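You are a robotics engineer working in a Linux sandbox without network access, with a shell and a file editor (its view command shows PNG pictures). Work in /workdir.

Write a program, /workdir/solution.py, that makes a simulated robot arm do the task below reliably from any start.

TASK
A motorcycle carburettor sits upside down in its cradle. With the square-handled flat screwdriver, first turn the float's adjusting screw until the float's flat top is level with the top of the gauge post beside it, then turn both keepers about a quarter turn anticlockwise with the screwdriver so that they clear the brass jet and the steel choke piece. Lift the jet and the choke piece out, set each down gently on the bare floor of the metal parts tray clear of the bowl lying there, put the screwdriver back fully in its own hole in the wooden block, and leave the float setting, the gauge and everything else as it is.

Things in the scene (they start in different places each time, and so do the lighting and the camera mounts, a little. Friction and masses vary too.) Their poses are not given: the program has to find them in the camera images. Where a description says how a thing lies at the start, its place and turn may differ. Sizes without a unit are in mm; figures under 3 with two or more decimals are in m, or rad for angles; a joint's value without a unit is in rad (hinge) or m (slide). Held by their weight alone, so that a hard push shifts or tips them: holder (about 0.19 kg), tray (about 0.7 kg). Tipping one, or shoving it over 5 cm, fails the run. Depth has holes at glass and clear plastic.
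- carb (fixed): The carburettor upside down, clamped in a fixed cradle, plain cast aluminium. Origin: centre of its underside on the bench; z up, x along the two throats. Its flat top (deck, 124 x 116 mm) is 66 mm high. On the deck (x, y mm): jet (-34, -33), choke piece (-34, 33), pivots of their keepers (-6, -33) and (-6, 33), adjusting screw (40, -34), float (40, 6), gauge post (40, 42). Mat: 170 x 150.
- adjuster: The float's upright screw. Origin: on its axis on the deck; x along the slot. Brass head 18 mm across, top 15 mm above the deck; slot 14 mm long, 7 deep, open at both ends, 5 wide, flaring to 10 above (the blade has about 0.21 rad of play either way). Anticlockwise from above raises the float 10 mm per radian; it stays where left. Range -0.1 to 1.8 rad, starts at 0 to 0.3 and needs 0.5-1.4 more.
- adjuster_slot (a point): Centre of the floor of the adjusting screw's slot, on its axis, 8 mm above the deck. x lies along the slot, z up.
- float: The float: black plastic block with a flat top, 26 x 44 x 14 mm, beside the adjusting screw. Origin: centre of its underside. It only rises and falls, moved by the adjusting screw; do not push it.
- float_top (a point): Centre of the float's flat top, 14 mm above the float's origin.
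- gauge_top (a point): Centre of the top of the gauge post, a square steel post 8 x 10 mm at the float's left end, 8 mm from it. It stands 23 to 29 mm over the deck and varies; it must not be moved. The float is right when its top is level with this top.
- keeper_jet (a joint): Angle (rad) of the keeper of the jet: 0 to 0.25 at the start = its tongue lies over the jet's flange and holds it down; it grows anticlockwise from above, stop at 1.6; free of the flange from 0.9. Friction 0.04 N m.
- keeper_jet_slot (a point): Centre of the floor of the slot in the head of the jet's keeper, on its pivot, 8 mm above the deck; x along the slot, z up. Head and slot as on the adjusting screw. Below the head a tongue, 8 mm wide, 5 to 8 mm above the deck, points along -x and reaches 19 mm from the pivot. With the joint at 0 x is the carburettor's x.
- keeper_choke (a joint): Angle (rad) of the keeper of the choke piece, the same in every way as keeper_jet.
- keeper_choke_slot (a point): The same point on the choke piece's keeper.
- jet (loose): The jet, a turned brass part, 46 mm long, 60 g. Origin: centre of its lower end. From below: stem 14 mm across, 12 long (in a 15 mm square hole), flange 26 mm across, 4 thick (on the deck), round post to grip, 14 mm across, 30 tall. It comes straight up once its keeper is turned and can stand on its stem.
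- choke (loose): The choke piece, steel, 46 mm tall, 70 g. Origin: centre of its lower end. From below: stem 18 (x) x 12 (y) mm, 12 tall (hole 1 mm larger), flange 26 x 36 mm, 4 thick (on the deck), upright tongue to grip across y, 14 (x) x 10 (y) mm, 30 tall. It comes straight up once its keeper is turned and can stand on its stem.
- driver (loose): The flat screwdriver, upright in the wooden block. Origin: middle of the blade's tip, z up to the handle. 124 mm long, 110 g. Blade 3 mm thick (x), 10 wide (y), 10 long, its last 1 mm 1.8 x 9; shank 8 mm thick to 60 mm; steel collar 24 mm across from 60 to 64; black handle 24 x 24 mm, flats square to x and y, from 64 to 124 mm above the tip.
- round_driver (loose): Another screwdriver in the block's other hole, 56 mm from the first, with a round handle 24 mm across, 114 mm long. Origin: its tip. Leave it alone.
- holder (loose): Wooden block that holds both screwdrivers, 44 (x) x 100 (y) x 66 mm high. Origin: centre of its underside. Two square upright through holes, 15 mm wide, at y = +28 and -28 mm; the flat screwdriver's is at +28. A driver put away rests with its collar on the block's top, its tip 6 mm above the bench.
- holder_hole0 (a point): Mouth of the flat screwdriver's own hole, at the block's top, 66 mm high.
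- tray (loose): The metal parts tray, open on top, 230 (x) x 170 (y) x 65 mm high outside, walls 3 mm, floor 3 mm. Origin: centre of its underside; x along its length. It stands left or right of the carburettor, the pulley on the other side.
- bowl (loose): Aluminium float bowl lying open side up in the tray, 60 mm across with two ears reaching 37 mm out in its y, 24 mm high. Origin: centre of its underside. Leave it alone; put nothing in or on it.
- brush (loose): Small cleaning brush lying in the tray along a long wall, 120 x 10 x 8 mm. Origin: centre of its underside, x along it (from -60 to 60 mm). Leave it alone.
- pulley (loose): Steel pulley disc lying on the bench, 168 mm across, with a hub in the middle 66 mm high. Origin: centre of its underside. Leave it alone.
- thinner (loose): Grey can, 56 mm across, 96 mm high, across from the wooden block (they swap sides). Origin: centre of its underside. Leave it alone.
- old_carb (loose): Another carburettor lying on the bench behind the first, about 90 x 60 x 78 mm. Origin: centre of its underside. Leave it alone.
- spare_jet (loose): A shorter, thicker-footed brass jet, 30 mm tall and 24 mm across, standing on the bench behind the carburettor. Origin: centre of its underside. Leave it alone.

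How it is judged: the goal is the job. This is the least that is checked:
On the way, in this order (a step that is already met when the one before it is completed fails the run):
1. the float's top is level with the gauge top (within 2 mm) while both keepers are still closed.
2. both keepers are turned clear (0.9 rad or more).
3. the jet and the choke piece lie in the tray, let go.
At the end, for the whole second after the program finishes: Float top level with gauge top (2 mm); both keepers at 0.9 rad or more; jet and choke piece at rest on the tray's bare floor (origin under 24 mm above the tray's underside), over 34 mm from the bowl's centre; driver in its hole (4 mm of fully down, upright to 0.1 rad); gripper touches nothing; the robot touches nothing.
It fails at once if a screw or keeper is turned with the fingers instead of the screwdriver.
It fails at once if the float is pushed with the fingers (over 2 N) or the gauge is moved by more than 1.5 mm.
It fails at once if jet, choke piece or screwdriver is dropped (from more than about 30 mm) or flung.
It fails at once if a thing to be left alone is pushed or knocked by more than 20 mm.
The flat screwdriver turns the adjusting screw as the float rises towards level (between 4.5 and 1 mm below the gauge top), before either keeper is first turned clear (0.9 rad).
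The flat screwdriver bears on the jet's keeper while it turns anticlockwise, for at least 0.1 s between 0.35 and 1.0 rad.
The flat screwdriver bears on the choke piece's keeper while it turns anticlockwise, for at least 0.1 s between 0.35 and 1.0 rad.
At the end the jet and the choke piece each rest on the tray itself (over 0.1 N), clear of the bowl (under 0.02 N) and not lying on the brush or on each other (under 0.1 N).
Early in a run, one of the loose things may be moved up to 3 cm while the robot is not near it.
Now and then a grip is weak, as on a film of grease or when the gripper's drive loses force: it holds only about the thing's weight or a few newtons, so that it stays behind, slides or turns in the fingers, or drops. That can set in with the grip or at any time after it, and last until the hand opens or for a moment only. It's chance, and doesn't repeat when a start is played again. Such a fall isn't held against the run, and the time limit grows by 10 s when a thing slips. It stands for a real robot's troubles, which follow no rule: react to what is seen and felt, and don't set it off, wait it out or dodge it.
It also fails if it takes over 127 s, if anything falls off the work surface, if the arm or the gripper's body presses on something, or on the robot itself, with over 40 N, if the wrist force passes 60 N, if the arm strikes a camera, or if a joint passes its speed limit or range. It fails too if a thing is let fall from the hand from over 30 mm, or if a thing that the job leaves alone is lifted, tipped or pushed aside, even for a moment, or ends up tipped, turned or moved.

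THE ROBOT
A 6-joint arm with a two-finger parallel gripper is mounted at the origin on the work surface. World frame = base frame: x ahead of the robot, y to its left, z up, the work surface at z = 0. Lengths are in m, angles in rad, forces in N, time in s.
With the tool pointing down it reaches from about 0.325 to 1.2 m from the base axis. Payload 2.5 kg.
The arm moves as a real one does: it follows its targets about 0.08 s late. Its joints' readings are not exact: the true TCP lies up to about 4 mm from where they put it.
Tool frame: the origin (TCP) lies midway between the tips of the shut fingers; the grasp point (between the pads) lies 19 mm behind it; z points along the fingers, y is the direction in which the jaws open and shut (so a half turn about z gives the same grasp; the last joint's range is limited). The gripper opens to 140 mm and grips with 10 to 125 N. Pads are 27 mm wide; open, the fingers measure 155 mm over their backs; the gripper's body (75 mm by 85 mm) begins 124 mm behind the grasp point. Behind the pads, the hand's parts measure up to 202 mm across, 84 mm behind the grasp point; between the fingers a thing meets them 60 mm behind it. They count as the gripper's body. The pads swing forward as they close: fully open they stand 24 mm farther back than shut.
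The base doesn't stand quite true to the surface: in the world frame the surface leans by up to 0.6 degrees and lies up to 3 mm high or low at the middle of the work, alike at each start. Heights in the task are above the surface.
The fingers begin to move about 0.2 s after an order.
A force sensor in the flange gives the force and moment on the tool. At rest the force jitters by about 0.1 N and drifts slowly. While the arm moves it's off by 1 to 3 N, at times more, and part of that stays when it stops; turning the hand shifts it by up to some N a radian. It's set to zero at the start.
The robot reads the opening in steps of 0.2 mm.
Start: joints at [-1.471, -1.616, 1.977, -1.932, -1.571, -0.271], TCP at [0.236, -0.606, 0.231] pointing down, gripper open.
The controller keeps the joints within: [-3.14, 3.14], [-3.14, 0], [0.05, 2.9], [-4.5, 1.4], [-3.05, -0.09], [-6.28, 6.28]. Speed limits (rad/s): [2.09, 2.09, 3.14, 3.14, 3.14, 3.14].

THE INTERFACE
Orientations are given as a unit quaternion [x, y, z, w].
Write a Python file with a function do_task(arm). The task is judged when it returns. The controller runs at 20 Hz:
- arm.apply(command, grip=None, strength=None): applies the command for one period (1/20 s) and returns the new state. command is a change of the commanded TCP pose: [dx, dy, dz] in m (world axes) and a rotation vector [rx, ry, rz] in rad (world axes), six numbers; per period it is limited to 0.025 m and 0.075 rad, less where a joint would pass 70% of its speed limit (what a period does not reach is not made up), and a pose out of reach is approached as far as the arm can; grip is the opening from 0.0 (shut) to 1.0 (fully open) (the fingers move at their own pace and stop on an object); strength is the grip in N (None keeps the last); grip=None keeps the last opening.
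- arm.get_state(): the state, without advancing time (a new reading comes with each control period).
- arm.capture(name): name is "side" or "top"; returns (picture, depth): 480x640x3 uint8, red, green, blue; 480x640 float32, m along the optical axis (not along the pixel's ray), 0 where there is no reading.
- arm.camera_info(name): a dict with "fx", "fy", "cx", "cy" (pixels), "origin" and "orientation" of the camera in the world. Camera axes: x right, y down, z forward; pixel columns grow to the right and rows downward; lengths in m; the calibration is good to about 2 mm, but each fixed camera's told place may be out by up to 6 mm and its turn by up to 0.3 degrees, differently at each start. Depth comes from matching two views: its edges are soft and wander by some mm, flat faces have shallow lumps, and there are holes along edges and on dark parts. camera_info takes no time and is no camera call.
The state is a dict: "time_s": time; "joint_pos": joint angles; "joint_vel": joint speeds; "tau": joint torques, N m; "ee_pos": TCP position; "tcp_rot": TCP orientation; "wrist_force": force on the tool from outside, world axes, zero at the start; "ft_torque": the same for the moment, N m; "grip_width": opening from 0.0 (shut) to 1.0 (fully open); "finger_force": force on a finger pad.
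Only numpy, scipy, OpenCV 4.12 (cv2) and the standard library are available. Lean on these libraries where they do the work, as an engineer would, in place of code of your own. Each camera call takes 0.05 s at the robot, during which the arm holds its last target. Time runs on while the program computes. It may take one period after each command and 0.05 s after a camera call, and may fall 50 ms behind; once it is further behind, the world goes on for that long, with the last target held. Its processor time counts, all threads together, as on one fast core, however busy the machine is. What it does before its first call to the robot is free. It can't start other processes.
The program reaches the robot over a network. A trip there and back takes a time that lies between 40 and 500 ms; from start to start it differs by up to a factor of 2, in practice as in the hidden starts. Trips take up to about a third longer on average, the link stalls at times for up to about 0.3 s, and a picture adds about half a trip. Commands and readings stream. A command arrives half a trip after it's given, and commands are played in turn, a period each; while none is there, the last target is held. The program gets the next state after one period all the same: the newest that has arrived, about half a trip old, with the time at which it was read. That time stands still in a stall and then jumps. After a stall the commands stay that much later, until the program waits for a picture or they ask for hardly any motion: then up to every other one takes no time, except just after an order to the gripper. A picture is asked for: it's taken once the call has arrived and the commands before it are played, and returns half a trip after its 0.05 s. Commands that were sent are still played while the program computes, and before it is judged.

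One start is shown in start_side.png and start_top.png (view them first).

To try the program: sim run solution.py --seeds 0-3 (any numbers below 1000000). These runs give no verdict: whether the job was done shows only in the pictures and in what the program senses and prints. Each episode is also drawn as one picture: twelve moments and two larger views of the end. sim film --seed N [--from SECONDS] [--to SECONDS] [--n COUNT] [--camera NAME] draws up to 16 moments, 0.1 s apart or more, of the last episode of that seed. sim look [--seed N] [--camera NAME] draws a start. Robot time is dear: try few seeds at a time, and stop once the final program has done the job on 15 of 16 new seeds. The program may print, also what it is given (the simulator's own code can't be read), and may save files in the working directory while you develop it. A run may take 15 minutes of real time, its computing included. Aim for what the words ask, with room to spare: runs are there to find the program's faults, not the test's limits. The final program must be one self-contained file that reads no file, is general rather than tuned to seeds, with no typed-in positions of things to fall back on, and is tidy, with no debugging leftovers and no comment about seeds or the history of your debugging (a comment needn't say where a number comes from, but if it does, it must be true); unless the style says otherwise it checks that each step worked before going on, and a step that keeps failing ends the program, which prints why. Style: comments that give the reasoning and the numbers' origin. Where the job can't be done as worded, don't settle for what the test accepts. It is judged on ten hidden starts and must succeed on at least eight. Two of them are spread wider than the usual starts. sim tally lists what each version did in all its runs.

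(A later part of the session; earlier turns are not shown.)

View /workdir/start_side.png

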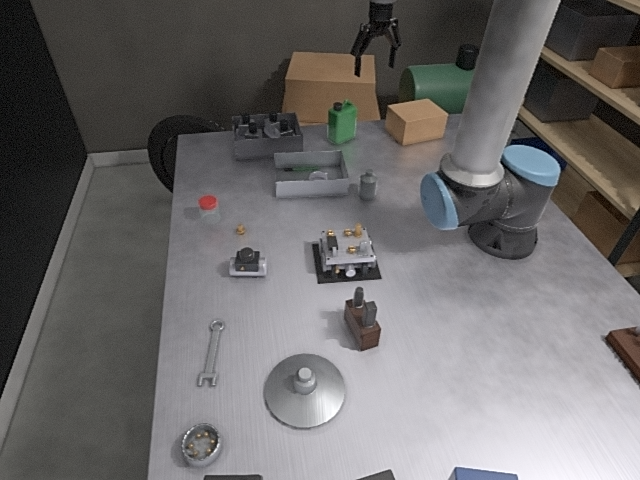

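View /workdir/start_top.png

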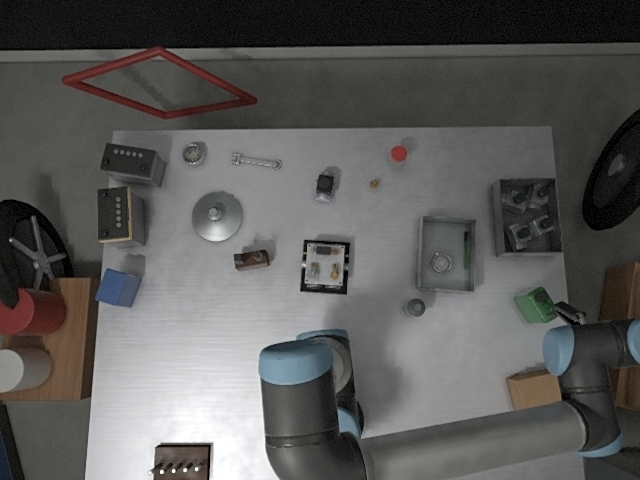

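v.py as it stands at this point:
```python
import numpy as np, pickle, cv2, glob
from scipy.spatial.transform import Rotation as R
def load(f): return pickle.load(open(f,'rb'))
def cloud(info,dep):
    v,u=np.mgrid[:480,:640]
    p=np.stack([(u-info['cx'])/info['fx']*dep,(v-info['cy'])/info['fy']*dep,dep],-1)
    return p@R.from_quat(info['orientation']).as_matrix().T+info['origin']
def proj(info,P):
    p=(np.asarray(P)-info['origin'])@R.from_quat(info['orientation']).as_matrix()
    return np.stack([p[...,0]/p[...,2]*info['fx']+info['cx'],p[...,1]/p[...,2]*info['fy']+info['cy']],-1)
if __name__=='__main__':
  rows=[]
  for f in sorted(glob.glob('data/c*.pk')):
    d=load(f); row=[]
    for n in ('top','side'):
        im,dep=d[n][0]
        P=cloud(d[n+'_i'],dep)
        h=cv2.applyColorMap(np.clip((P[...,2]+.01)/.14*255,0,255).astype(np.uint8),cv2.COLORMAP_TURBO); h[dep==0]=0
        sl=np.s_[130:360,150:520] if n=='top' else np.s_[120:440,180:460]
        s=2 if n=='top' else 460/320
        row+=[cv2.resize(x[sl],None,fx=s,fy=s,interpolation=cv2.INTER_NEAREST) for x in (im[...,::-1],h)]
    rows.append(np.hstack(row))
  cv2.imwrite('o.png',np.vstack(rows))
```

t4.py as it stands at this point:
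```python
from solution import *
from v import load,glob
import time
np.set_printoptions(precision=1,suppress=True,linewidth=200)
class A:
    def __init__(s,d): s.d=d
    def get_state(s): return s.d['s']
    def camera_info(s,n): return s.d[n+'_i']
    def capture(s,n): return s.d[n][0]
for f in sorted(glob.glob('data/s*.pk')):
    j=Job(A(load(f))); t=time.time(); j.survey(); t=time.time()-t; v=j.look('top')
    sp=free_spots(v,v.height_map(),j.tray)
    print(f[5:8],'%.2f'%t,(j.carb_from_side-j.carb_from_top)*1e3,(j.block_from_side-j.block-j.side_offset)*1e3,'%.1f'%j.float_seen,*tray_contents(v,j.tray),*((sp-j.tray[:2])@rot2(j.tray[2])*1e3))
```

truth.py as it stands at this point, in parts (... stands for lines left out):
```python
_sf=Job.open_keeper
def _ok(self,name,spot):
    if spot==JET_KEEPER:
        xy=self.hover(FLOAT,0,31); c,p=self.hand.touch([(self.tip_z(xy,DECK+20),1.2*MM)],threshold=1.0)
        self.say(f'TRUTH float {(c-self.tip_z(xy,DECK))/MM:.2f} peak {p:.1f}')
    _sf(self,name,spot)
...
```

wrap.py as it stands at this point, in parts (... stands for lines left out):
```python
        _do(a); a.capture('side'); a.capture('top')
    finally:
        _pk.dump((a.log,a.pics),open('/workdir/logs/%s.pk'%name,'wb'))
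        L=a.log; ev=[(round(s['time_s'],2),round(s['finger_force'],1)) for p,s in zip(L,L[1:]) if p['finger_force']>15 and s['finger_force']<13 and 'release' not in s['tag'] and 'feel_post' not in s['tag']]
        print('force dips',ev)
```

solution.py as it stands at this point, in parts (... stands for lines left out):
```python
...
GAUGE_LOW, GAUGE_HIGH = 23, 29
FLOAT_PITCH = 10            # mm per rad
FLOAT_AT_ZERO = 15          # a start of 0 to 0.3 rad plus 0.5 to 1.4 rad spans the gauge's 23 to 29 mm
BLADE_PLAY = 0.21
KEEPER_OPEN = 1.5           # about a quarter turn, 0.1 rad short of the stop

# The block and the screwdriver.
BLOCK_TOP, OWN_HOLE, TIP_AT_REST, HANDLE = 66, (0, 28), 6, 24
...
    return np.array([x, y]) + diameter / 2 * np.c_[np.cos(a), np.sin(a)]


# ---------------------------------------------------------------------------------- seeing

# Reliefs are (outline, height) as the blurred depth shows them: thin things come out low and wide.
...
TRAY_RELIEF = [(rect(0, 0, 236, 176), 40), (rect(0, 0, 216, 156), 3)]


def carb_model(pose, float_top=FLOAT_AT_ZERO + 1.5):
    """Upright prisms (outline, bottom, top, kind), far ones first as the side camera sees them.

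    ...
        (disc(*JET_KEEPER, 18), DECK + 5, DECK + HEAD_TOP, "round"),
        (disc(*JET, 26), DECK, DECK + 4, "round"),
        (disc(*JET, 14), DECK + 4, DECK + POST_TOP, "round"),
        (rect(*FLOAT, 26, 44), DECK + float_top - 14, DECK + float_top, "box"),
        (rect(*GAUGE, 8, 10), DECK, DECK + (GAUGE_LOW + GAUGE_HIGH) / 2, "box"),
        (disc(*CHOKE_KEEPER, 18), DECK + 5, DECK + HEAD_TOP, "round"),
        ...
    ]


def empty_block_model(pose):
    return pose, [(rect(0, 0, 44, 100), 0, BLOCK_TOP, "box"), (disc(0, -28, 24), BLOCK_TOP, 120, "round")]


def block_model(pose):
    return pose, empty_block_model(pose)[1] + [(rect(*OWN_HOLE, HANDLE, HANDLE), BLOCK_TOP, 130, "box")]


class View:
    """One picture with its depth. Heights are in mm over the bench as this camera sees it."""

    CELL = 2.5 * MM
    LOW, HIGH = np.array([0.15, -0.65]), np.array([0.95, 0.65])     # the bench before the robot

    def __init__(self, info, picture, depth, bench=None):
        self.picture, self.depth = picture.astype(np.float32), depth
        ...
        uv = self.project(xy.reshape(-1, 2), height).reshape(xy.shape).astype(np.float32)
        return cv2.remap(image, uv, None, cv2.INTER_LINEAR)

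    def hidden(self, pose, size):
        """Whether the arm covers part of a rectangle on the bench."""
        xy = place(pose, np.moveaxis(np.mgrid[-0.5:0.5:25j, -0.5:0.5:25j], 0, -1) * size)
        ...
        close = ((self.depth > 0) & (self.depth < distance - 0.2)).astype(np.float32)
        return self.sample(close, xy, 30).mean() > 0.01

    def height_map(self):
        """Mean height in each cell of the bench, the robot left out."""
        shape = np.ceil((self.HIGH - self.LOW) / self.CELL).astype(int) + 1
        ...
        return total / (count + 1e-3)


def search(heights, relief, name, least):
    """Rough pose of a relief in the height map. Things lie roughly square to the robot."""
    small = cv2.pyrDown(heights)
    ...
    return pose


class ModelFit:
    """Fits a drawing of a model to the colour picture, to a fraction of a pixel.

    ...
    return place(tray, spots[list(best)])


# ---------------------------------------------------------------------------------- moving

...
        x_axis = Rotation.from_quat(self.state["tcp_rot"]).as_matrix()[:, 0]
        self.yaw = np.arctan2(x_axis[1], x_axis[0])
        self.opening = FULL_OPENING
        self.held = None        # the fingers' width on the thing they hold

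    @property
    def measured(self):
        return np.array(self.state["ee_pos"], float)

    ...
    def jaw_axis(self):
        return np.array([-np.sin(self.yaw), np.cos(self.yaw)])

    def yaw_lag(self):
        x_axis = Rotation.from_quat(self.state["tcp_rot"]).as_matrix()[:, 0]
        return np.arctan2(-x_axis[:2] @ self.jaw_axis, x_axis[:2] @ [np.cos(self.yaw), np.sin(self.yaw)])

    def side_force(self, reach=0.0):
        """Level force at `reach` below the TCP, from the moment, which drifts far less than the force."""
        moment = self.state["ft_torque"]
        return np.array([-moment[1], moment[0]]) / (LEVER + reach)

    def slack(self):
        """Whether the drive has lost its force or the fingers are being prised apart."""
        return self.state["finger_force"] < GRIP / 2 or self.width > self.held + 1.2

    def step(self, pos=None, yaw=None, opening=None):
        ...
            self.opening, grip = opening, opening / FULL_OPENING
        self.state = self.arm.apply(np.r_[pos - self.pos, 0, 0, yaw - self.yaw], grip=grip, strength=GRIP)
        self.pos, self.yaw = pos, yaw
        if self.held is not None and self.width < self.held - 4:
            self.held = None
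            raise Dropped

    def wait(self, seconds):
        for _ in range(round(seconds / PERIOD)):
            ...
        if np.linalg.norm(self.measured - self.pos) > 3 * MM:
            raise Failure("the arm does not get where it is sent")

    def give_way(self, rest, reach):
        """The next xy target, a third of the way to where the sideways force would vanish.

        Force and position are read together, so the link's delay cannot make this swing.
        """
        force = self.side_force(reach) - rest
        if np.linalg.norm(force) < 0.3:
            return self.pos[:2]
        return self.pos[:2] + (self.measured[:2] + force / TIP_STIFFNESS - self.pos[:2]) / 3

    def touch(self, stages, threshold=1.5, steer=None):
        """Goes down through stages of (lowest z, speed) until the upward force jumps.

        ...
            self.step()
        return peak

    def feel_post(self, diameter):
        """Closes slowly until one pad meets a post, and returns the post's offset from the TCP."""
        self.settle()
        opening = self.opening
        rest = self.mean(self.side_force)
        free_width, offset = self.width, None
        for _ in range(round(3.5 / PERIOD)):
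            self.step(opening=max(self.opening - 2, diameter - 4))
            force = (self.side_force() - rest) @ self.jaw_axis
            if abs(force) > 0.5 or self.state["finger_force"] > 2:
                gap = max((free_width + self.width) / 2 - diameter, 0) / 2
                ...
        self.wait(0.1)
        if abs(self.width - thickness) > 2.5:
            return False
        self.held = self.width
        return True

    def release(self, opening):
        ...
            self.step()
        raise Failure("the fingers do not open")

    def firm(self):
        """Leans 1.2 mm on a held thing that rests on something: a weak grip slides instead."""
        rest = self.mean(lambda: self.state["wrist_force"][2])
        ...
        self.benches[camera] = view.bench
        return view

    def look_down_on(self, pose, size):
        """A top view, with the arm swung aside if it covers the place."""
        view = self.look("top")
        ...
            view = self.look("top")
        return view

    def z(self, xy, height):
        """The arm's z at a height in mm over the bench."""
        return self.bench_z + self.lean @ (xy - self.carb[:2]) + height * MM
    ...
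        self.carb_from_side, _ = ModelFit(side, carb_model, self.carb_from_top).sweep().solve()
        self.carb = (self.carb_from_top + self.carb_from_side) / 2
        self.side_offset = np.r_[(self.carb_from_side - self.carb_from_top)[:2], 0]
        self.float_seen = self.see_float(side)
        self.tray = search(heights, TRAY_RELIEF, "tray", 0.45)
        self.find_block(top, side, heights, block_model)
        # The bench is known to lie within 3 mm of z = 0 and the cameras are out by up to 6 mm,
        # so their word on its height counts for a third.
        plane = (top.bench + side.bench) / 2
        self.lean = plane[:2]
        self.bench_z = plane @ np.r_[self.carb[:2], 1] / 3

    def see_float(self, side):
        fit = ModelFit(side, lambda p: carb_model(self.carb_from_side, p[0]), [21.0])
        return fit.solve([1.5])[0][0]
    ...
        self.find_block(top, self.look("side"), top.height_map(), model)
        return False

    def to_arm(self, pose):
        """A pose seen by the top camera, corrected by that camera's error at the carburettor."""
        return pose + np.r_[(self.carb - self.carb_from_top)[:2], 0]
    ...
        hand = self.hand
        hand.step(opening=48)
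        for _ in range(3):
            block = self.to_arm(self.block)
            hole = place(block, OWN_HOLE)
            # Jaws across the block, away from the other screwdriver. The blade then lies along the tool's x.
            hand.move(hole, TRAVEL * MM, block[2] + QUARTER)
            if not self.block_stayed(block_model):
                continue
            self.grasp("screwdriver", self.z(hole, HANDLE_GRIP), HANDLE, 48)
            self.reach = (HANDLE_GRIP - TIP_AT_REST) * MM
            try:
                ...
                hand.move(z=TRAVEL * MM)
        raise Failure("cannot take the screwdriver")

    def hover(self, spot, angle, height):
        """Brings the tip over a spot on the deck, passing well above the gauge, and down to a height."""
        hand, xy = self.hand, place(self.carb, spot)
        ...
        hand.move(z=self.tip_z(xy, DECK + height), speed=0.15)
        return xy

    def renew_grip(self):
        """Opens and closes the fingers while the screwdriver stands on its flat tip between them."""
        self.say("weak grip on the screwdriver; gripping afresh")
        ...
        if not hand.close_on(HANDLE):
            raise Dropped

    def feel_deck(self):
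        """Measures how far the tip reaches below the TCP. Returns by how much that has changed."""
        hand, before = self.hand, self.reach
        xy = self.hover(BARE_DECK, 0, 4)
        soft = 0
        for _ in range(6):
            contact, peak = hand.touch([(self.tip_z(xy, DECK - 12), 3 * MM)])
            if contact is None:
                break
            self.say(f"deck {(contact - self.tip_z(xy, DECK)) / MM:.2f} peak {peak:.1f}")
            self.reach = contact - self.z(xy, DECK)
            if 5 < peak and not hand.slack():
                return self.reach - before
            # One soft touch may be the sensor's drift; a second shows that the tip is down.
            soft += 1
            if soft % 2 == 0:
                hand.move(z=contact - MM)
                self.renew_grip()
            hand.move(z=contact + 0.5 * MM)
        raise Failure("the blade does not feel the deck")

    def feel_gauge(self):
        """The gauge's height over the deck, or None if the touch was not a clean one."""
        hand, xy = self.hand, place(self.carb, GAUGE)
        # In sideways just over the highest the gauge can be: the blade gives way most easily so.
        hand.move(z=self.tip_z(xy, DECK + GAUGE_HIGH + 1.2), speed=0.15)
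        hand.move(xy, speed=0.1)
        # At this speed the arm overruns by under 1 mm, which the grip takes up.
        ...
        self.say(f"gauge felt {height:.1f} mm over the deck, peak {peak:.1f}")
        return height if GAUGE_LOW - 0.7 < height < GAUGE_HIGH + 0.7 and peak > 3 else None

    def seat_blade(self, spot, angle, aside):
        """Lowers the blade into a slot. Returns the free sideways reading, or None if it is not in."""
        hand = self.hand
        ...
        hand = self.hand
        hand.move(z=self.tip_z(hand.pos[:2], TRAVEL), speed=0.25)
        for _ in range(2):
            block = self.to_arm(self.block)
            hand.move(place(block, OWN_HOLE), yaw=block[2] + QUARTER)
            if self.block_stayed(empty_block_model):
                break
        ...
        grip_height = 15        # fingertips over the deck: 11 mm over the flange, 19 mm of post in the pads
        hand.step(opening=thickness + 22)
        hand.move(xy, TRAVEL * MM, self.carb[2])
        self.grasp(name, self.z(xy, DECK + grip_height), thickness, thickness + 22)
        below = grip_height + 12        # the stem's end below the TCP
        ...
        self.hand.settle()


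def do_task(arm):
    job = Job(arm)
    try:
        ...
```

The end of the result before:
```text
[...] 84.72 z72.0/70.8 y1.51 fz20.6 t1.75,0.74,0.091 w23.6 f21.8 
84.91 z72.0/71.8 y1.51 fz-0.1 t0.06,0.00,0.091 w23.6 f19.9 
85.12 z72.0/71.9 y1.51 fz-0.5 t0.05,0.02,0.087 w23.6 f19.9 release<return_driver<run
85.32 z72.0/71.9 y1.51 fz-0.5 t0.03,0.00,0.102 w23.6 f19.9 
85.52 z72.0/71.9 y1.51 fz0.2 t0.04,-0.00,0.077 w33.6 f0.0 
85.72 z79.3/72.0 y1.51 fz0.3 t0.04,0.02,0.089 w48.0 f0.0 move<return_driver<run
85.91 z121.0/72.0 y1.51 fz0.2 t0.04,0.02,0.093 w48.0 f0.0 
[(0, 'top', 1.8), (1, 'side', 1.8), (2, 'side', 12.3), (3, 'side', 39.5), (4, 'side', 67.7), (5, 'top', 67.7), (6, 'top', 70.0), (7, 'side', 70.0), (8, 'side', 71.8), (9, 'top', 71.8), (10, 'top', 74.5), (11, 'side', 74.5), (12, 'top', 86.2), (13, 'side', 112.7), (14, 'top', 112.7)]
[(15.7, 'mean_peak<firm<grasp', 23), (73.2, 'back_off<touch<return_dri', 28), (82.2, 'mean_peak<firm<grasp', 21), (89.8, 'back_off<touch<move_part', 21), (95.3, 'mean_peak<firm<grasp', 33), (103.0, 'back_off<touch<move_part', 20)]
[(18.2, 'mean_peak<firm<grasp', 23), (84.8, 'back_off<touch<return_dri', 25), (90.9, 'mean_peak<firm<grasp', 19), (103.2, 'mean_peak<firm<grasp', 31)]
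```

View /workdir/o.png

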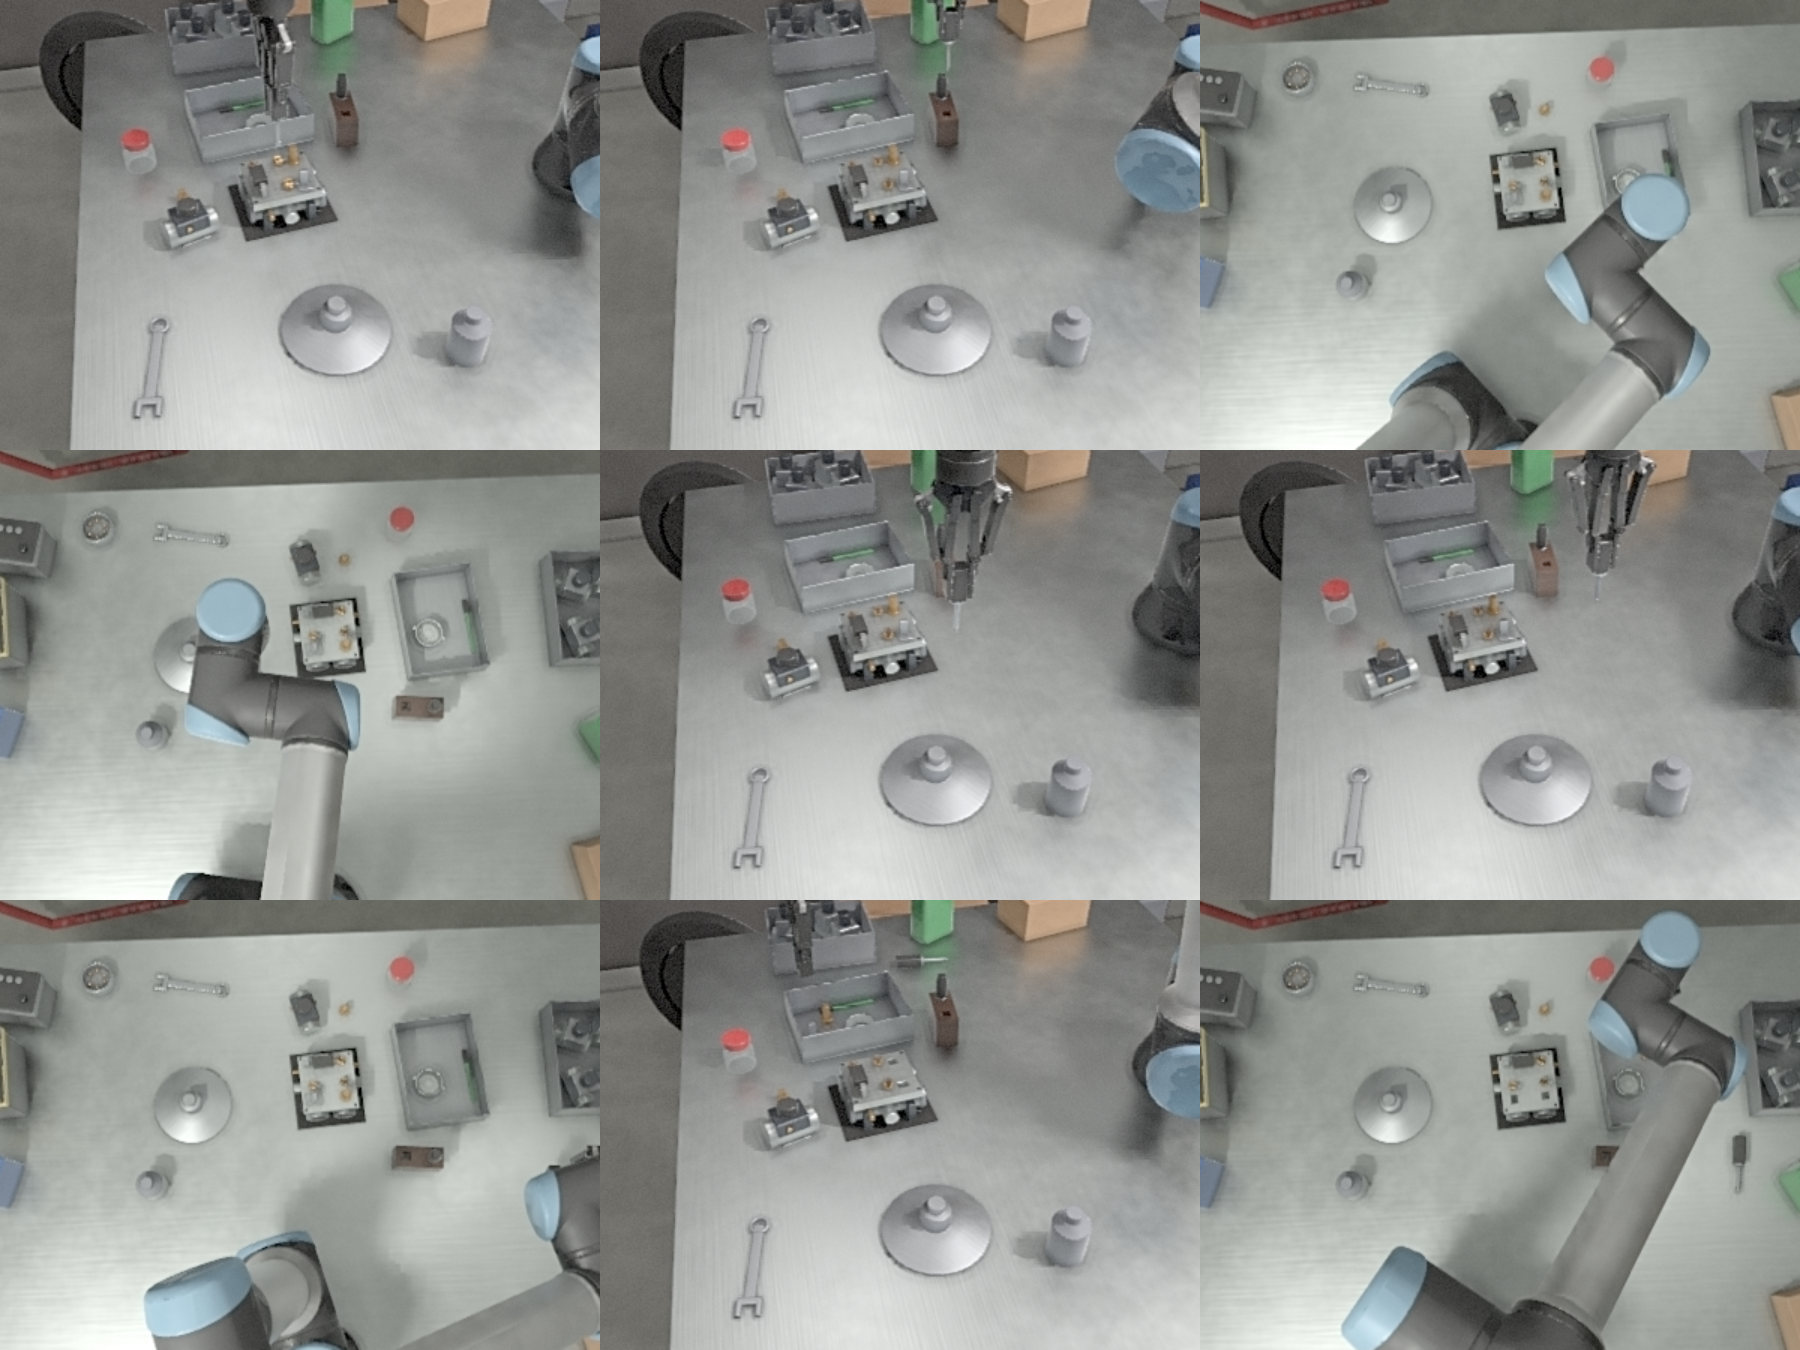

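```bash
cd /workdir; cat > t5.py <<'E'
from solution import *
import pickle
np.set_printoptions(precision=2,suppress=True,linewidth=200)
rows=[]
class A:
    def __init__(s,L,P): s.L=L;s.P=P;s.k=0
    def get_state(s): return s.L[0]
    def camera_info(s,n): return s.P[s.k][1]
    def capture(s,n): s.k+=1; return s.P[s.k-1][2]
for n in ('0.24578','0.22832'):
    L,P=pickle.load(open('logs/%s.pk'%n,'rb')); j=Job(A(L,P)); j.survey()
    V=[View(p[1],*p[2],j.benches[p[0]]) for p in P]
    row=[]
    for v in (V[1],V[3],V[4]):
        u,w=v.project(place(j.carb_from_side,FLOAT),DECK+15)[0].astype(int)
        im=cv2.resize(v.picture[w-18:w+18,u-18:u+18,::-1],None,fx=10,fy=10,interpolation=cv2.INTER_NEAREST)
        for h,c in ((16.5,(0,0,255)),(26,(0,255,0))):
            q=(v.project(place(j.carb_from_side,rect(*FLOAT,26,44)),DECK+h)-[u-18,w-18]+.5)*10; cv2.polylines(im,[q.astype(np.int32)],True,c)
        row.append(im)
    t=[v for v,p in zip(V,P) if p[0]=='top']
    d=t[-2].height_map()-t[0].height_map(); row.append(cv2.resize(cv2.applyColorMap(np.clip(cv2.GaussianBlur(d,(0,0),1.5)*10+128,0,255).astype(np.uint8),cv2.COLORMAP_TURBO),(585,360)))
    rows.append(np.hstack(row))
cv2.imwrite('o.png',np.vstack(rows))
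E
python3 t5.py
```

View /workdir/o.png

```text
[ WARN:0@1.594] global loadsave.cpp:1063 imwrite_ Unsupported depth image for selected encoder is fallbacked to CV_8U.
```

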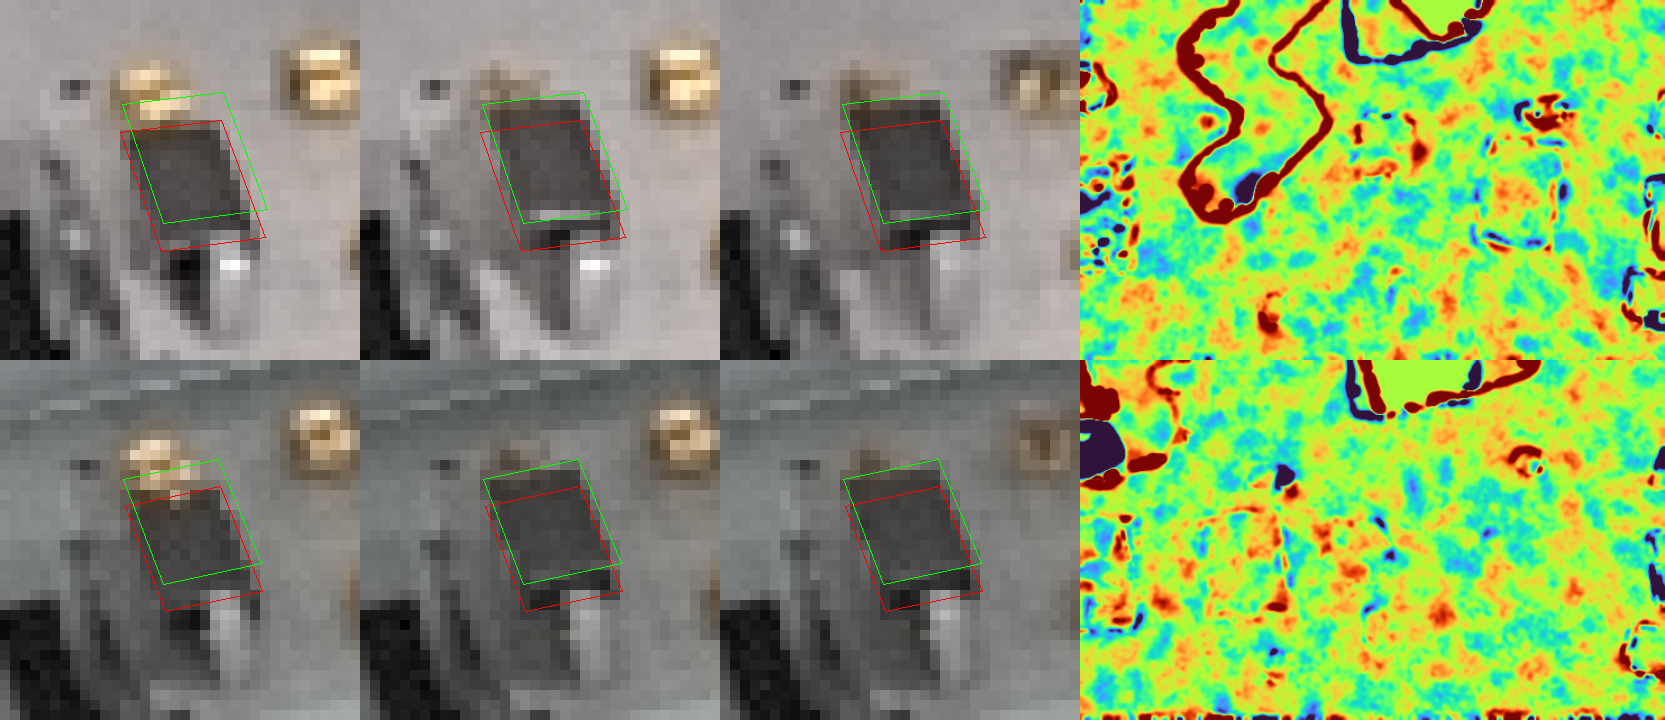

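```bash
cd /workdir; cat > ed.py <<'E'
import re
def edit(pairs,f='solution.py'):
    s=open(f).read()
    for p in pairs:
        if len(p)==2:
            assert s.count(p[0])==1,(s.count(p[0]),p[0]); s=s.replace(*p)
        else:
            a=s.index(p[0]); b=s.index(p[1],a+1); s=s[:a]+p[2]+s[b:]
    open(f,'w').write(s)
E
python3 - <<'E'
from ed import edit
edit([
("GRIP = 20  ","GRIP = 12  "),
("BLADE_PLAY = 0.21\n","BLADE_PLAY = 0.21\nWIND_UP = 0.13              # rad by which blade and grip yield under load, measured in trial runs\n"),
("def carb_model(pose, float_top=FLOAT_AT_ZERO + 1.5):","def carb_model(pose):"),
("DECK + float_top - 14, DECK + float_top,","DECK + 2.5, DECK + FLOAT_AT_ZERO + 1.5,"),
("def empty_block_model","class View",'''def block_model(pose):
    return pose, [(rect(0, 0, 44, 100), 0, BLOCK_TOP, "box"), (disc(0, -28, 24), BLOCK_TOP, 120, "round"),
                  (rect(*OWN_HOLE, HANDLE, HANDLE), BLOCK_TOP, 130, "box")]


def empty_block_model(pose):
    return pose, block_model(pose)[1][:2]


'''),
("    def hidden(","    def height_map",'''    def silhouette(self, pose, outline, bottom, top, grow=0):
        """The pixels of an upright prism, grown by some pixels."""
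        uv = np.vstack([self.project(place(pose, outline), z) for z in (bottom, top)])
        mask = cv2.fillConvexPoly(np.zeros(self.depth.shape, np.uint8), cv2.convexHull(np.round(uv).astype(np.int32)), 1)
        return cv2.dilate(mask, np.ones((2 * grow + 1,) * 2, np.uint8)) > 0

    def detail(self):
        """Local contrast, in which the arm's soft shadows hardly show."""
        level = np.log(self.picture + 10)
        return cv2.GaussianBlur(level, (0, 0), 0.7) - cv2.GaussianBlur(level, (0, 0), 3)

'''),
("def search(heights, relief, name, least):","class ModelFit",'''def search(heights, relief, name, least, near=None):
    """Rough pose of a relief in the height map. Things lie roughly square to the robot."""
    small = cv2.pyrDown(heights)
    cell = 2 * View.CELL / MM
    half = (abs(relief[0][0]).max(0) + 15) / cell       # with a margin of bare bench
    best, pose = -1, None
    for yaw in np.arange(-0.75, 0.76, 0.05):
        reach = np.ceil(abs(rot2(yaw)) @ half).astype(int)
        template = np.zeros(4 * reach + 1, np.float32)
        for outline, height in relief:
            corners = 2 * (outline @ rot2(yaw).T / cell + reach)
            cv2.fillConvexPoly(template, np.round(corners[:, ::-1] * 16).astype(np.int32), height, shift=4)
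        scores = cv2.matchTemplate(small, cv2.pyrDown(template), cv2.TM_CCOEFF_NORMED)
        centres = View.LOW + (np.moveaxis(np.indices(scores.shape), 0, -1) + reach) * cell * MM
        if near is not None:        # a thing seen before has been moved by 30 mm at most
            scores[np.linalg.norm(centres - near[:2], axis=2) > 50 * MM] = -1
        if scores.max() > best:
            best, pose = scores.max(), np.r_[centres.reshape(-1, 2)[scores.argmax()], yaw]
    if best < least:
        raise Failure(f"the {name} is not to be seen (best match {best:.2f})")
    return pose


def shift_between(before, after, mask):
    """By how many pixels the masked part of a picture has moved in a later one, and the match."""
    x, y, w, h = cv2.boundingRect(mask.astype(np.uint8))
    reach = 6
    later = np.pad(after.detail(), ((reach, reach), (reach, reach), (0, 0)))[y:y + h + 2 * reach, x:x + w + 2 * reach]
    scores = cv2.matchTemplate(later, before.detail()[y:y + h, x:x + w], cv2.TM_CCORR_NORMED,
                               mask=mask[y:y + h, x:x + w].astype(np.uint8))
    _, match, _, peak = cv2.minMaxLoc(cv2.resize(scores, None, fx=9, fy=9, interpolation=cv2.INTER_CUBIC))
    return np.linalg.norm((np.array(peak) - 4) / 9 - reach), match


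def float_height(side, carb):
    """The float's top over the deck, from its far edge. A pixel is 3.5 mm of height, so this is coarse."""
    edge = place(carb, np.c_[np.linspace(-9, 9, 7), np.full(7, -22)] + FLOAT)[None]
    heights = np.arange(2, 40, 0.5)
    level = np.array([side.sample(side.picture, edge, DECK + h).mean() for h in heights])
    # Going up from the black top, the first clear brightening is its edge.
    black = np.median(level[heights < 10])
    first = np.argmax((level > 1.2 * black + 3) & (heights > 10))
    beyond = level[first:first + 7].max()
    return heights[np.argmax((level > (black + beyond) / 2) & (heights > 10))]


'''),
("        self.held = None        # the fingers' width on the thing they hold\n",
"""        self.held = None        # the fingers' width on the thing they hold
        self.slackened = False  # whether the grip has faltered since this was last cleared
        self.history = [self.state]
"""),
("""self.state["finger_force"] < GRIP / 2 or""","""self.state["finger_force"] < 0.6 * GRIP or"""),
("""        if self.held is not None and self.width < self.held - 4:
            self.held = None
            raise Dropped
""","""        self.history.append(self.state)
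        if self.held is not None:
            self.slackened |= self.slack()
            if self.width < self.held - 4:
                self.held = None
                raise Dropped
"""),
("    def yaw_lag(self):","    def side_force",'''    @property
    def upward_force(self):
        return self.state["wrist_force"][2]

    def yaw_lag(self):
        x_axis = Rotation.from_quat(self.state["tcp_rot"]).as_matrix()[:, 0]
        return np.arctan2(-x_axis[:2] @ self.jaw_axis, x_axis[:2] @ [np.cos(self.yaw), np.sin(self.yaw)])

'''),
("    def touch(self","    def feel_post",'''    def touch(self, stages, threshold=1.5, centring=None):
        """Goes down through stages of (lowest z, speed) until the upward force jumps.

        Returns the contact's z (None without one) and the peak force, and ends just above the
        contact. A held thing gives about 10 N per mm, so the delay costs 4.5 N per mm/s of speed.
        With `centring`, the reach of a tip below the TCP, the hand gives way to sideways force.
        """
        self.settle()
        self.wait(3 * PERIOD)
        forces = [np.mean([s["wrist_force"][2] for s in self.history[-3:]])] * 12
        hanging = np.median([s["wrist_force"][2] for s in self.history[-60:]])
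        if forces[0] - hanging > 5:     # the thing had slid down in the pads and has landed already
            contact = self.pos[2] + 1.5 * MM
            return contact, self.back_off(contact + 2 * MM) - hanging
        self.side_rest = np.mean([s["ft_torque"] for s in self.history[-3:]], axis=0)
        for lowest, speed in stages + [(None, 0)]:
            for _ in range(round(20 / PERIOD)):
                if lowest is None and self.measured[2] < self.pos[2] + 0.15 * MM:
                    return None, 0.0
                if lowest is not None and self.pos[2] <= lowest:
                    break
                # When the link stalls, do not run on blind.
                stalled = self.state["time_s"] == self.history[-3]["time_s"]
                z = self.pos[2] if stalled or lowest is None else max(self.pos[2] - speed * PERIOD, lowest)
                self.step(np.r_[self.pos[:2] if centring is None else self.give_way(centring), z])
                forces.append(self.upward_force)
                rest = np.median(forces[-14:-4])        # follows the sensor's drift
                if forces[-1] - rest > threshold:
                    contact = self.measured[2] + (forces[-1] - rest) / ARM_STIFFNESS
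                    return contact, self.back_off(contact + 0.5 * MM) - rest
        return None, 0.0

    def back_off(self, z):
        """Rises to z and returns the highest upward force read while earlier commands play out."""
        peak = self.upward_force
        self.step(np.r_[self.pos[:2], z])
        for n in range(round(1.5 / PERIOD)):
            peak = max(peak, self.upward_force)
            if n > 4 and self.measured[2] > z - 0.25 * MM:
                break
            self.step()
        return peak

'''),
("    def side_force(","    def slack",'''    def side_force(self, reach=0.0):
        """Level force at `reach` below the TCP, from the moment, which drifts far less than the force."""
        moment = self.state["ft_torque"] - self.side_rest
        return np.array([-moment[1], moment[0]]) / (LEVER + reach)

'''),
("        self.history = [self.state]\n","        self.side_rest = np.zeros(3)\n        self.history = [self.state]\n"),
("def give_way(self, rest, reach)","def give_way(self, reach)"),
("force = self.side_force(reach) - rest","force = self.side_force(reach)"),
("        rest = self.mean(self.side_force)\n","        self.side_rest = self.mean(lambda: self.state[\"ft_torque\"])\n"),
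("(self.side_force() - rest) @","self.side_force() @"),
("    def firm(self):","# ------------------",'''    def firm(self, gap=0.0):
        """Leans 0.8 mm on a held thing that rests `gap` above something: a weak grip slides instead."""
        z, start = self.pos[2], len(self.history)
        self.move(z=z - gap - 0.8 * MM)
        self.wait(0.1)
        self.step(np.r_[self.pos[:2], z])
        dipped = False
        for _ in range(round(1.2 / PERIOD)):
            dipped |= self.measured[2] < z - 0.25 * MM
            if dipped and self.measured[2] > z - 0.15 * MM:
                break
            self.step()
        forces = [s["wrist_force"][2] for s in self.history[start:]]
        return max(forces) - np.median(forces[:5]) > 4.5 and not self.slack()


'''),
("    def look_down_on","    def z(self",'''    def look_from_aside(self, side):
        """A top view with the arm swung clear of the work, to the left (+1) or right (-1)."""
        bearing = 1.45 if side > 0 else -1.25       # the forearm runs to the right of the hand
        hand = self.hand
        hand.move(z=max(hand.pos[2], 200 * MM))
        hand.move(0.45 * np.array([np.cos(bearing), np.sin(bearing)]), max(hand.pos[2], 230 * MM))
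        return self.look("top")

'''),
("        self.float_seen = self.see_float(side)\n","        self.float_seen = float_height(side, self.carb_from_side)\n"),
("        self.find_block(top, side, heights, block_model)\n","""        self.block, _ = ModelFit(top, block_model, search(heights, BLOCK_RELIEF, "wooden block", 0.8)).sweep().solve()
        self.block_view = side
"""),
("    def see_float","    def to_arm",'''    def go_over_hole(self, holding):
        """Hovers over the screwdriver's hole, having made sure that the block is still where it was."""
        hand = self.hand
        for _ in range(2):
            block = self.to_arm(self.block)
            # Jaws across the block, away from the other screwdriver. The blade then lies along the tool's x.
            hand.move(place(block, OWN_HOLE), None if holding else TRAVEL * MM, block[2] + QUARTER)
            # The side camera sees under the hand. Half a pixel of it is 1.5 to 3 mm.
            before, self.block_view = self.block_view, self.look("side")
            if before is None:
                break
            seen = self.block + self.side_offset
            wood = before.silhouette(seen, rect(0, 0, 44, 100), 0, BLOCK_TOP, 2)
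            handle = before.silhouette(seen, rect(*OWN_HOLE, HANDLE, HANDLE), BLOCK_TOP, 130, 2)
            shift, match = shift_between(before, self.block_view, wood & ~handle)
            self.say(f"block shift {shift:.2f} px, match {match:.2f}")
            if shift < 0.6 and match > 0.5:
                break
            self.say("the block has moved")
            top = self.look_from_aside(self.block[1])
            relief, model = (BLOCK_RELIEF[:2], empty_block_model) if holding else (BLOCK_RELIEF, block_model)
            rough = search(top.height_map(), relief, "wooden block", 0.7, near=self.block)
            self.block, _ = ModelFit(top, model, rough).sweep().solve()
            self.block_view = None
        return block

'''),
("""            block = self.to_arm(self.block)
            hole = place(block, OWN_HOLE)
            # Jaws""","            self.grasp(","""            hole = place(self.go_over_hole(holding=False), OWN_HOLE)
"""),
("    def hover(","    def renew_grip",'''    def hover(self, spot, angle, height, clearance):
        """Brings the tip over a spot, crossing at one height over the deck and ending at another."""
        hand, xy = self.hand, place(self.carb, spot)
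        hand.move(z=max(hand.pos[2], self.tip_z(xy, DECK + clearance)), speed=0.15)
        hand.move(xy, yaw=self.carb[2] + angle)
        if hand.slackened:      # the screwdriver may have slid down by as much as the pads' length
            hand.move(z=min(hand.pos[2], self.tip_z(xy, DECK + 50)), speed=0.2)
            hand.touch([(self.tip_z(xy, DECK + height), 25 * MM)], threshold=2.5)
        else:
            hand.move(z=self.tip_z(xy, DECK + height), speed=0.15)
        return xy

'''),
("    def feel_deck","    def feel_gauge",'''    def feel_deck(self):
        """Measures how far the tip reaches below the TCP, and renews a grip that proves weak."""
        hand = self.hand
        xy = self.hover(BARE_DECK, 0, 3, GAUGE_HIGH + 12)
        last = None
        for _ in range(7):
            hand.slackened = False
            contact, peak = hand.touch([(hand.pos[2] - 10 * MM, 3 * MM)])
            self.say(f"deck {None if contact is None else (contact - self.tip_z(xy, DECK)) / MM} peak {peak:.1f}")
            if contact is None:     # a weak grip that was sliding from the start gives no jump
                if hand.pos[2] < self.z(xy, DECK + 55):
                    break
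                hand.move(z=hand.pos[2] + 2 * MM)
                continue
            if peak > 5 and not hand.slackened and hand.pos[2] < contact + MM:
                self.reach = contact - self.z(xy, DECK)
                return
            # One soft touch may be the sensor's drift; a second shows that the tip is down.
            if (peak <= 5 or hand.slack()) and last is not None and abs(contact - last) < 2.5 * MM:
                hand.move(z=contact - 0.5 * MM)
                self.renew_grip()
                hand.move(z=contact + MM)
            last = contact
        raise Failure("the blade does not feel the deck")

'''),
("    def seat_blade","def do_task",'''    def seat_blade(self, spot, angle, clearance):
        """Lowers the blade into a slot. Returns whether it met the slot's floor."""
        xy = self.hover(spot, angle, HEAD_TOP + 2, clearance)
        floor = self.tip_z(xy, DECK + SLOT_FLOOR)
        # Sliding down the flare takes a few N; only the floor gives more.
        contact, peak = self.hand.touch([(floor + 1.5 * MM, 9 * MM), (floor - 1.5 * MM, 3 * MM)], threshold=4,
                                        centring=self.reach)
        self.say(f"floor {None if contact is None else (contact - floor) / MM} peak {peak:.1f} "
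                 f"moved {np.round((self.hand.pos[:2] - xy) / MM, 1)}")
        return contact is not None and abs(contact - floor) < 0.8 * MM

    def turn_blade(self, angle):
        """Turns the seated screw to an angle. Returns whether the screw was felt to resist."""
        hand = self.hand
        free = self.carb[2] + angle
        end = free + BLADE_PLAY + WIND_UP
        for _ in range(3):
            hand.slackened, loaded = False, []
            while len(loaded) < 6 and not hand.slackened:
                hand.step(np.r_[hand.give_way(self.reach), hand.pos[2]], min(hand.yaw + 0.9 * PERIOD, end))
                if hand.yaw == end and hand.yaw_lag() < 0.1:
                    loaded.append(hand.state["ft_torque"][2])
            # Back to the middle of the play, so that the blade leaves without dragging the screw.
            hand.move(yaw=hand.yaw - BLADE_PLAY - WIND_UP)
            if hand.firm(gap=0.5 * MM) and not hand.slackened:
                torque = hand.mean(lambda: hand.state["ft_torque"][2], 4) - np.mean(loaded)
                self.say(f"torque {torque:.3f} at {np.round((hand.pos[:2] - self.carb[:2]) @ rot2(self.carb[2]) / MM, 1)}")
                return torque > 0.01        # a quarter of a keeper's friction; the noise is 0.008
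            hand.move(z=hand.pos[2] - 0.5 * MM)
            self.renew_grip()
            hand.move(z=hand.pos[2] + 0.5 * MM)
        raise Failure("the grip on the screwdriver keeps failing")

    def set_float(self):
        for aside in ((0, 0), (0, 0), (0, 3), (0, -3)):
            self.feel_deck()
            gauge = self.feel_gauge()
            # Finding the slot's floor where expected also shows that the tip has not slid since the deck.
            if gauge is None or not self.seat_blade(np.add(ADJUSTER, aside), 0.15, GAUGE_HIGH + 6):
                continue
            self.turn_blade((gauge - FLOAT_AT_ZERO) / FLOAT_PITCH)
            self.hover(JET_KEEPER, 0.125, 25, 25)
            rise = float_height(self.look("side"), self.carb_from_side) - self.float_seen
            self.say(f"float seen to rise {rise:.1f} mm from {self.float_seen:.1f}; expected {gauge - 16.5:.1f}")
            return
        raise Failure("cannot set the float")

    def open_keeper(self, name, spot):
        clearance = HEAD_TOP + 10
        for aside in ((0, 0), (0, 0), (0, 3), (0, -3)):
            if self.seat_blade(np.add(spot, aside), 0.125, clearance):
                self.turn_blade(KEEPER_OPEN)
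                self.say(f"{name} turned clear")
                return
            self.feel_deck()
            clearance = GAUGE_HIGH + 12
        raise Failure(f"cannot turn the {name}")

    def return_driver(self):
        hand = self.hand
        hand.move(z=self.tip_z(hand.pos[:2], TRAVEL), speed=0.25)
        block = self.go_over_hole(holding=True)
        # The blade has 2.5 mm of room along the block, which is also the way it can tilt in the pads.
        for aside in ((0, 0), (0, 4), (0, -4), (0, 8), (0, -8), (5, 0), (-5, 0)):
            xy = place(block, np.add(OWN_HOLE, aside))
            hand.move(xy)
            hand.move(z=self.tip_z(xy, BLOCK_TOP + 4), speed=0.25)
            home = self.tip_z(xy, TIP_AT_REST)
            contact, peak = hand.touch([(self.tip_z(xy, BLOCK_TOP - 4), 8 * MM), (home + 3 * MM, 50 * MM),
                                        (home - 4 * MM, 3 * MM)], threshold=2, centring=self.reach)
            self.say(f"home {None if contact is None else (contact - home) / MM} peak {peak:.1f} "
                     f"moved {np.round((hand.pos[:2] - xy) / MM, 1)}")
            if contact is not None and contact < self.tip_z(xy, BLOCK_TOP - 15):
                hand.release(48)
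                hand.move(z=TRAVEL * MM, speed=0.25)
                self.say("screwdriver put back")
                return
            hand.move(z=self.tip_z(xy, BLOCK_TOP + 6))
        raise Failure("the screwdriver does not go into its hole")

    # ---- the jet and the choke piece

    def move_part(self, name, spot, thickness, goal, goal_yaw):
        hand, xy = self.hand, place(self.carb, spot)
        grip_height = 15        # fingertips over the deck: 11 mm over the flange, 19 mm of post in the pads
        hand.step(opening=thickness + 22)
        hand.move(xy, TRAVEL * MM, self.carb[2])
        self.grasp(name, self.z(xy, DECK + grip_height), thickness, thickness + 22)
        below = grip_height + 12        # the stem's end below the TCP
        hand.move(z=hand.pos[2] + 16 * MM, speed=0.06)
        hand.move(z=self.z(xy, TRAVEL + below - 25), speed=0.25)
        hand.move(goal, yaw=goal_yaw)
        floor = self.z(goal, 3 + below)
        hand.move(z=floor + 20 * MM, speed=0.25)
        contact, peak = hand.touch([(floor + 3 * MM, 25 * MM), (floor - 7 * MM, 2.5 * MM)])
        self.say(f"tray {None if contact is None else (contact - floor) / MM} peak {peak:.1f}")
        if contact is None:
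            raise Failure(f"the {name} does not meet the tray's floor")
        hand.move(z=contact)
        hand.release(thickness + 16)
        hand.move(z=TRAVEL * MM, speed=0.25)
        self.say(f"{name} set down")

    def run(self):
        self.survey()
        self.register()
        self.take_driver()
        self.set_float()
        self.open_keeper("jet's keeper", JET_KEEPER)
        self.open_keeper("choke piece's keeper", CHOKE_KEEPER)
        self.return_driver()
        view = self.look_from_aside(self.block[1])
        heights = view.height_map()
        self.tray = search(heights, TRAY_RELIEF, "tray", 0.45, near=self.tray)
        spots = free_spots(view, heights, self.tray) + (self.carb - self.carb_from_top)[:2]
        self.move_part("jet", JET, 14, spots[0], self.tray[2])
        self.move_part("choke piece", CHOKE, 10, spots[1], self.tray[2])
        self.hand.settle()


'''),
("        self.held = self.width\n","        self.held, self.slackened = self.width, False\n"),
])
E
sed -i 's/self.hover(FLOAT,0,31)/self.hover(FLOAT,0,self._g+2,33)/' truth.py; cat >> truth.py <<'E'
_fg=Job.feel_gauge
def _fg2(self):
    self._g=_fg(self); return self._g
Job.feel_gauge=_fg2
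_sb=Job.seat_blade
Job.seat_blade=lambda self,s,a,c:_sb(self,s,a,max(c,33) if s[1]==-33 else c)
E
sed -i "s/\['finger_force'\]>15 and s\['finger_force'\]<13/['finger_force']>9 and s['finger_force']<8/; s/ and 'feel_post' not in s\['tag'\]/ and 'feel_post' not in s['tag'] and 'register' not in s['tag']/" wrap.py
cat > t5.py <<'E'
from solution import *
from v import load,glob
import pickle
class A:
    def __init__(s,L,P): s.L=L;s.P=P;s.k=0
    def get_state(s): return s.L[0]
    def camera_info(s,n): return s.P[s.k][1]
    def capture(s,n): s.k+=1; return s.P[s.k-1][2]
for n in ('0.24578','0.22832'):
    L,P=pickle.load(open('logs/%s.pk'%n,'rb')); j=Job(A(L,P)); j.survey()
    V=[View(p[1],*p[2],j.benches[p[0]]) for p in P]
    print([float(float_height(v,j.carb_from_side)) for v in V[1:5]])
    seen=j.block+j.side_offset; b=V[1]
    m=b.silhouette(seen, rect(0, 0, 44, 100), 0, BLOCK_TOP, 2)&~b.silhouette(seen, rect(*OWN_HOLE, HANDLE, HANDLE), BLOCK_TOP, 130, 2)
    print(shift_between(V[1],V[2],m),shift_between(V[2],V[4],m))
    V[2].picture=np.roll(V[2].picture,1,0); print(shift_between(V[1],V[2],m))
p=V[0].points(); r=np.hypot(*p[:,:2].T); 
from v import cloud
p=cloud(P[0][1],P[0][2][1]).reshape(-1,3); r=np.hypot(*p[:,:2].T); b=np.arctan2(p[:,1],p[:,0])
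for a in np.arange(.8,1.8,.15): m=(abs(b-a)<.08)&(r>.33)&(r<.62); print(round(a,2),np.percentile(p[m,2],99.5).round(3),end='; ')
p=cloud(P[-1][1],P[-1][2][1]).reshape(-1,3); r=np.hypot(*p[:,:2].T); b=np.arctan2(p[:,1],p[:,0])
for a in np.arange(-1.6,-.8,.15): m=(abs(b-a)<.08)&(r>.33)&(r<.62)&(p[:,2]<.3); print(round(a,2),np.percentile(p[m,2],99.5).round(3),end='; ')
E
python3 t5.py; python3 t4.py | sed -E 's/.*\] ([0-9.]+) \[.*/\1/' | tr '\n' ' '
```

```text
[17.5, 17.0, 25.5, 25.5]
(np.float64(0.15713484026367666), 0.960006058216095) (np.float64(0.11111111111111072), 0.8838666677474976)
(np.float64(1.1166528467912096), 0.960006058216095)
[16.0, 15.5, 24.5, 24.5]
(np.float64(0.15713484026367666), 0.9220137596130371) (np.float64(0.0), 0.9473785758018494)
(np.float64(0.8958064164776169), 0.9220137596130371)
0.8 0.098; 0.95 0.015; 1.1 0.017; 1.25 0.019; 1.4 0.017; 1.55 0.019; 1.7 0.044; -1.6 0.102; -1.45 0.104; -1.3 0.1; -1.15 0.009; -1.0 0.009; -0.85 0.049; 
Traceback (most recent call last):
  File "/workdir/t4.py", line 13, in <module>
    print(f[5:8],'%.2f'%t,(j.carb_from_side-j.carb_from_top)*1e3,(j.block_from_side-j.block-j.side_offset)*1e3,'%.1f'%j.float_seen,*tray_contents(v,j.tray),*((sp-j.tray[:2])@rot2(j.tray[2])*1e3))
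                                                                  ^^^^^^^^^^^^^^^^^
AttributeError: 'Job' object has no attribute 'block_from_side'. Did you mean: 'look_from_aside'?
```

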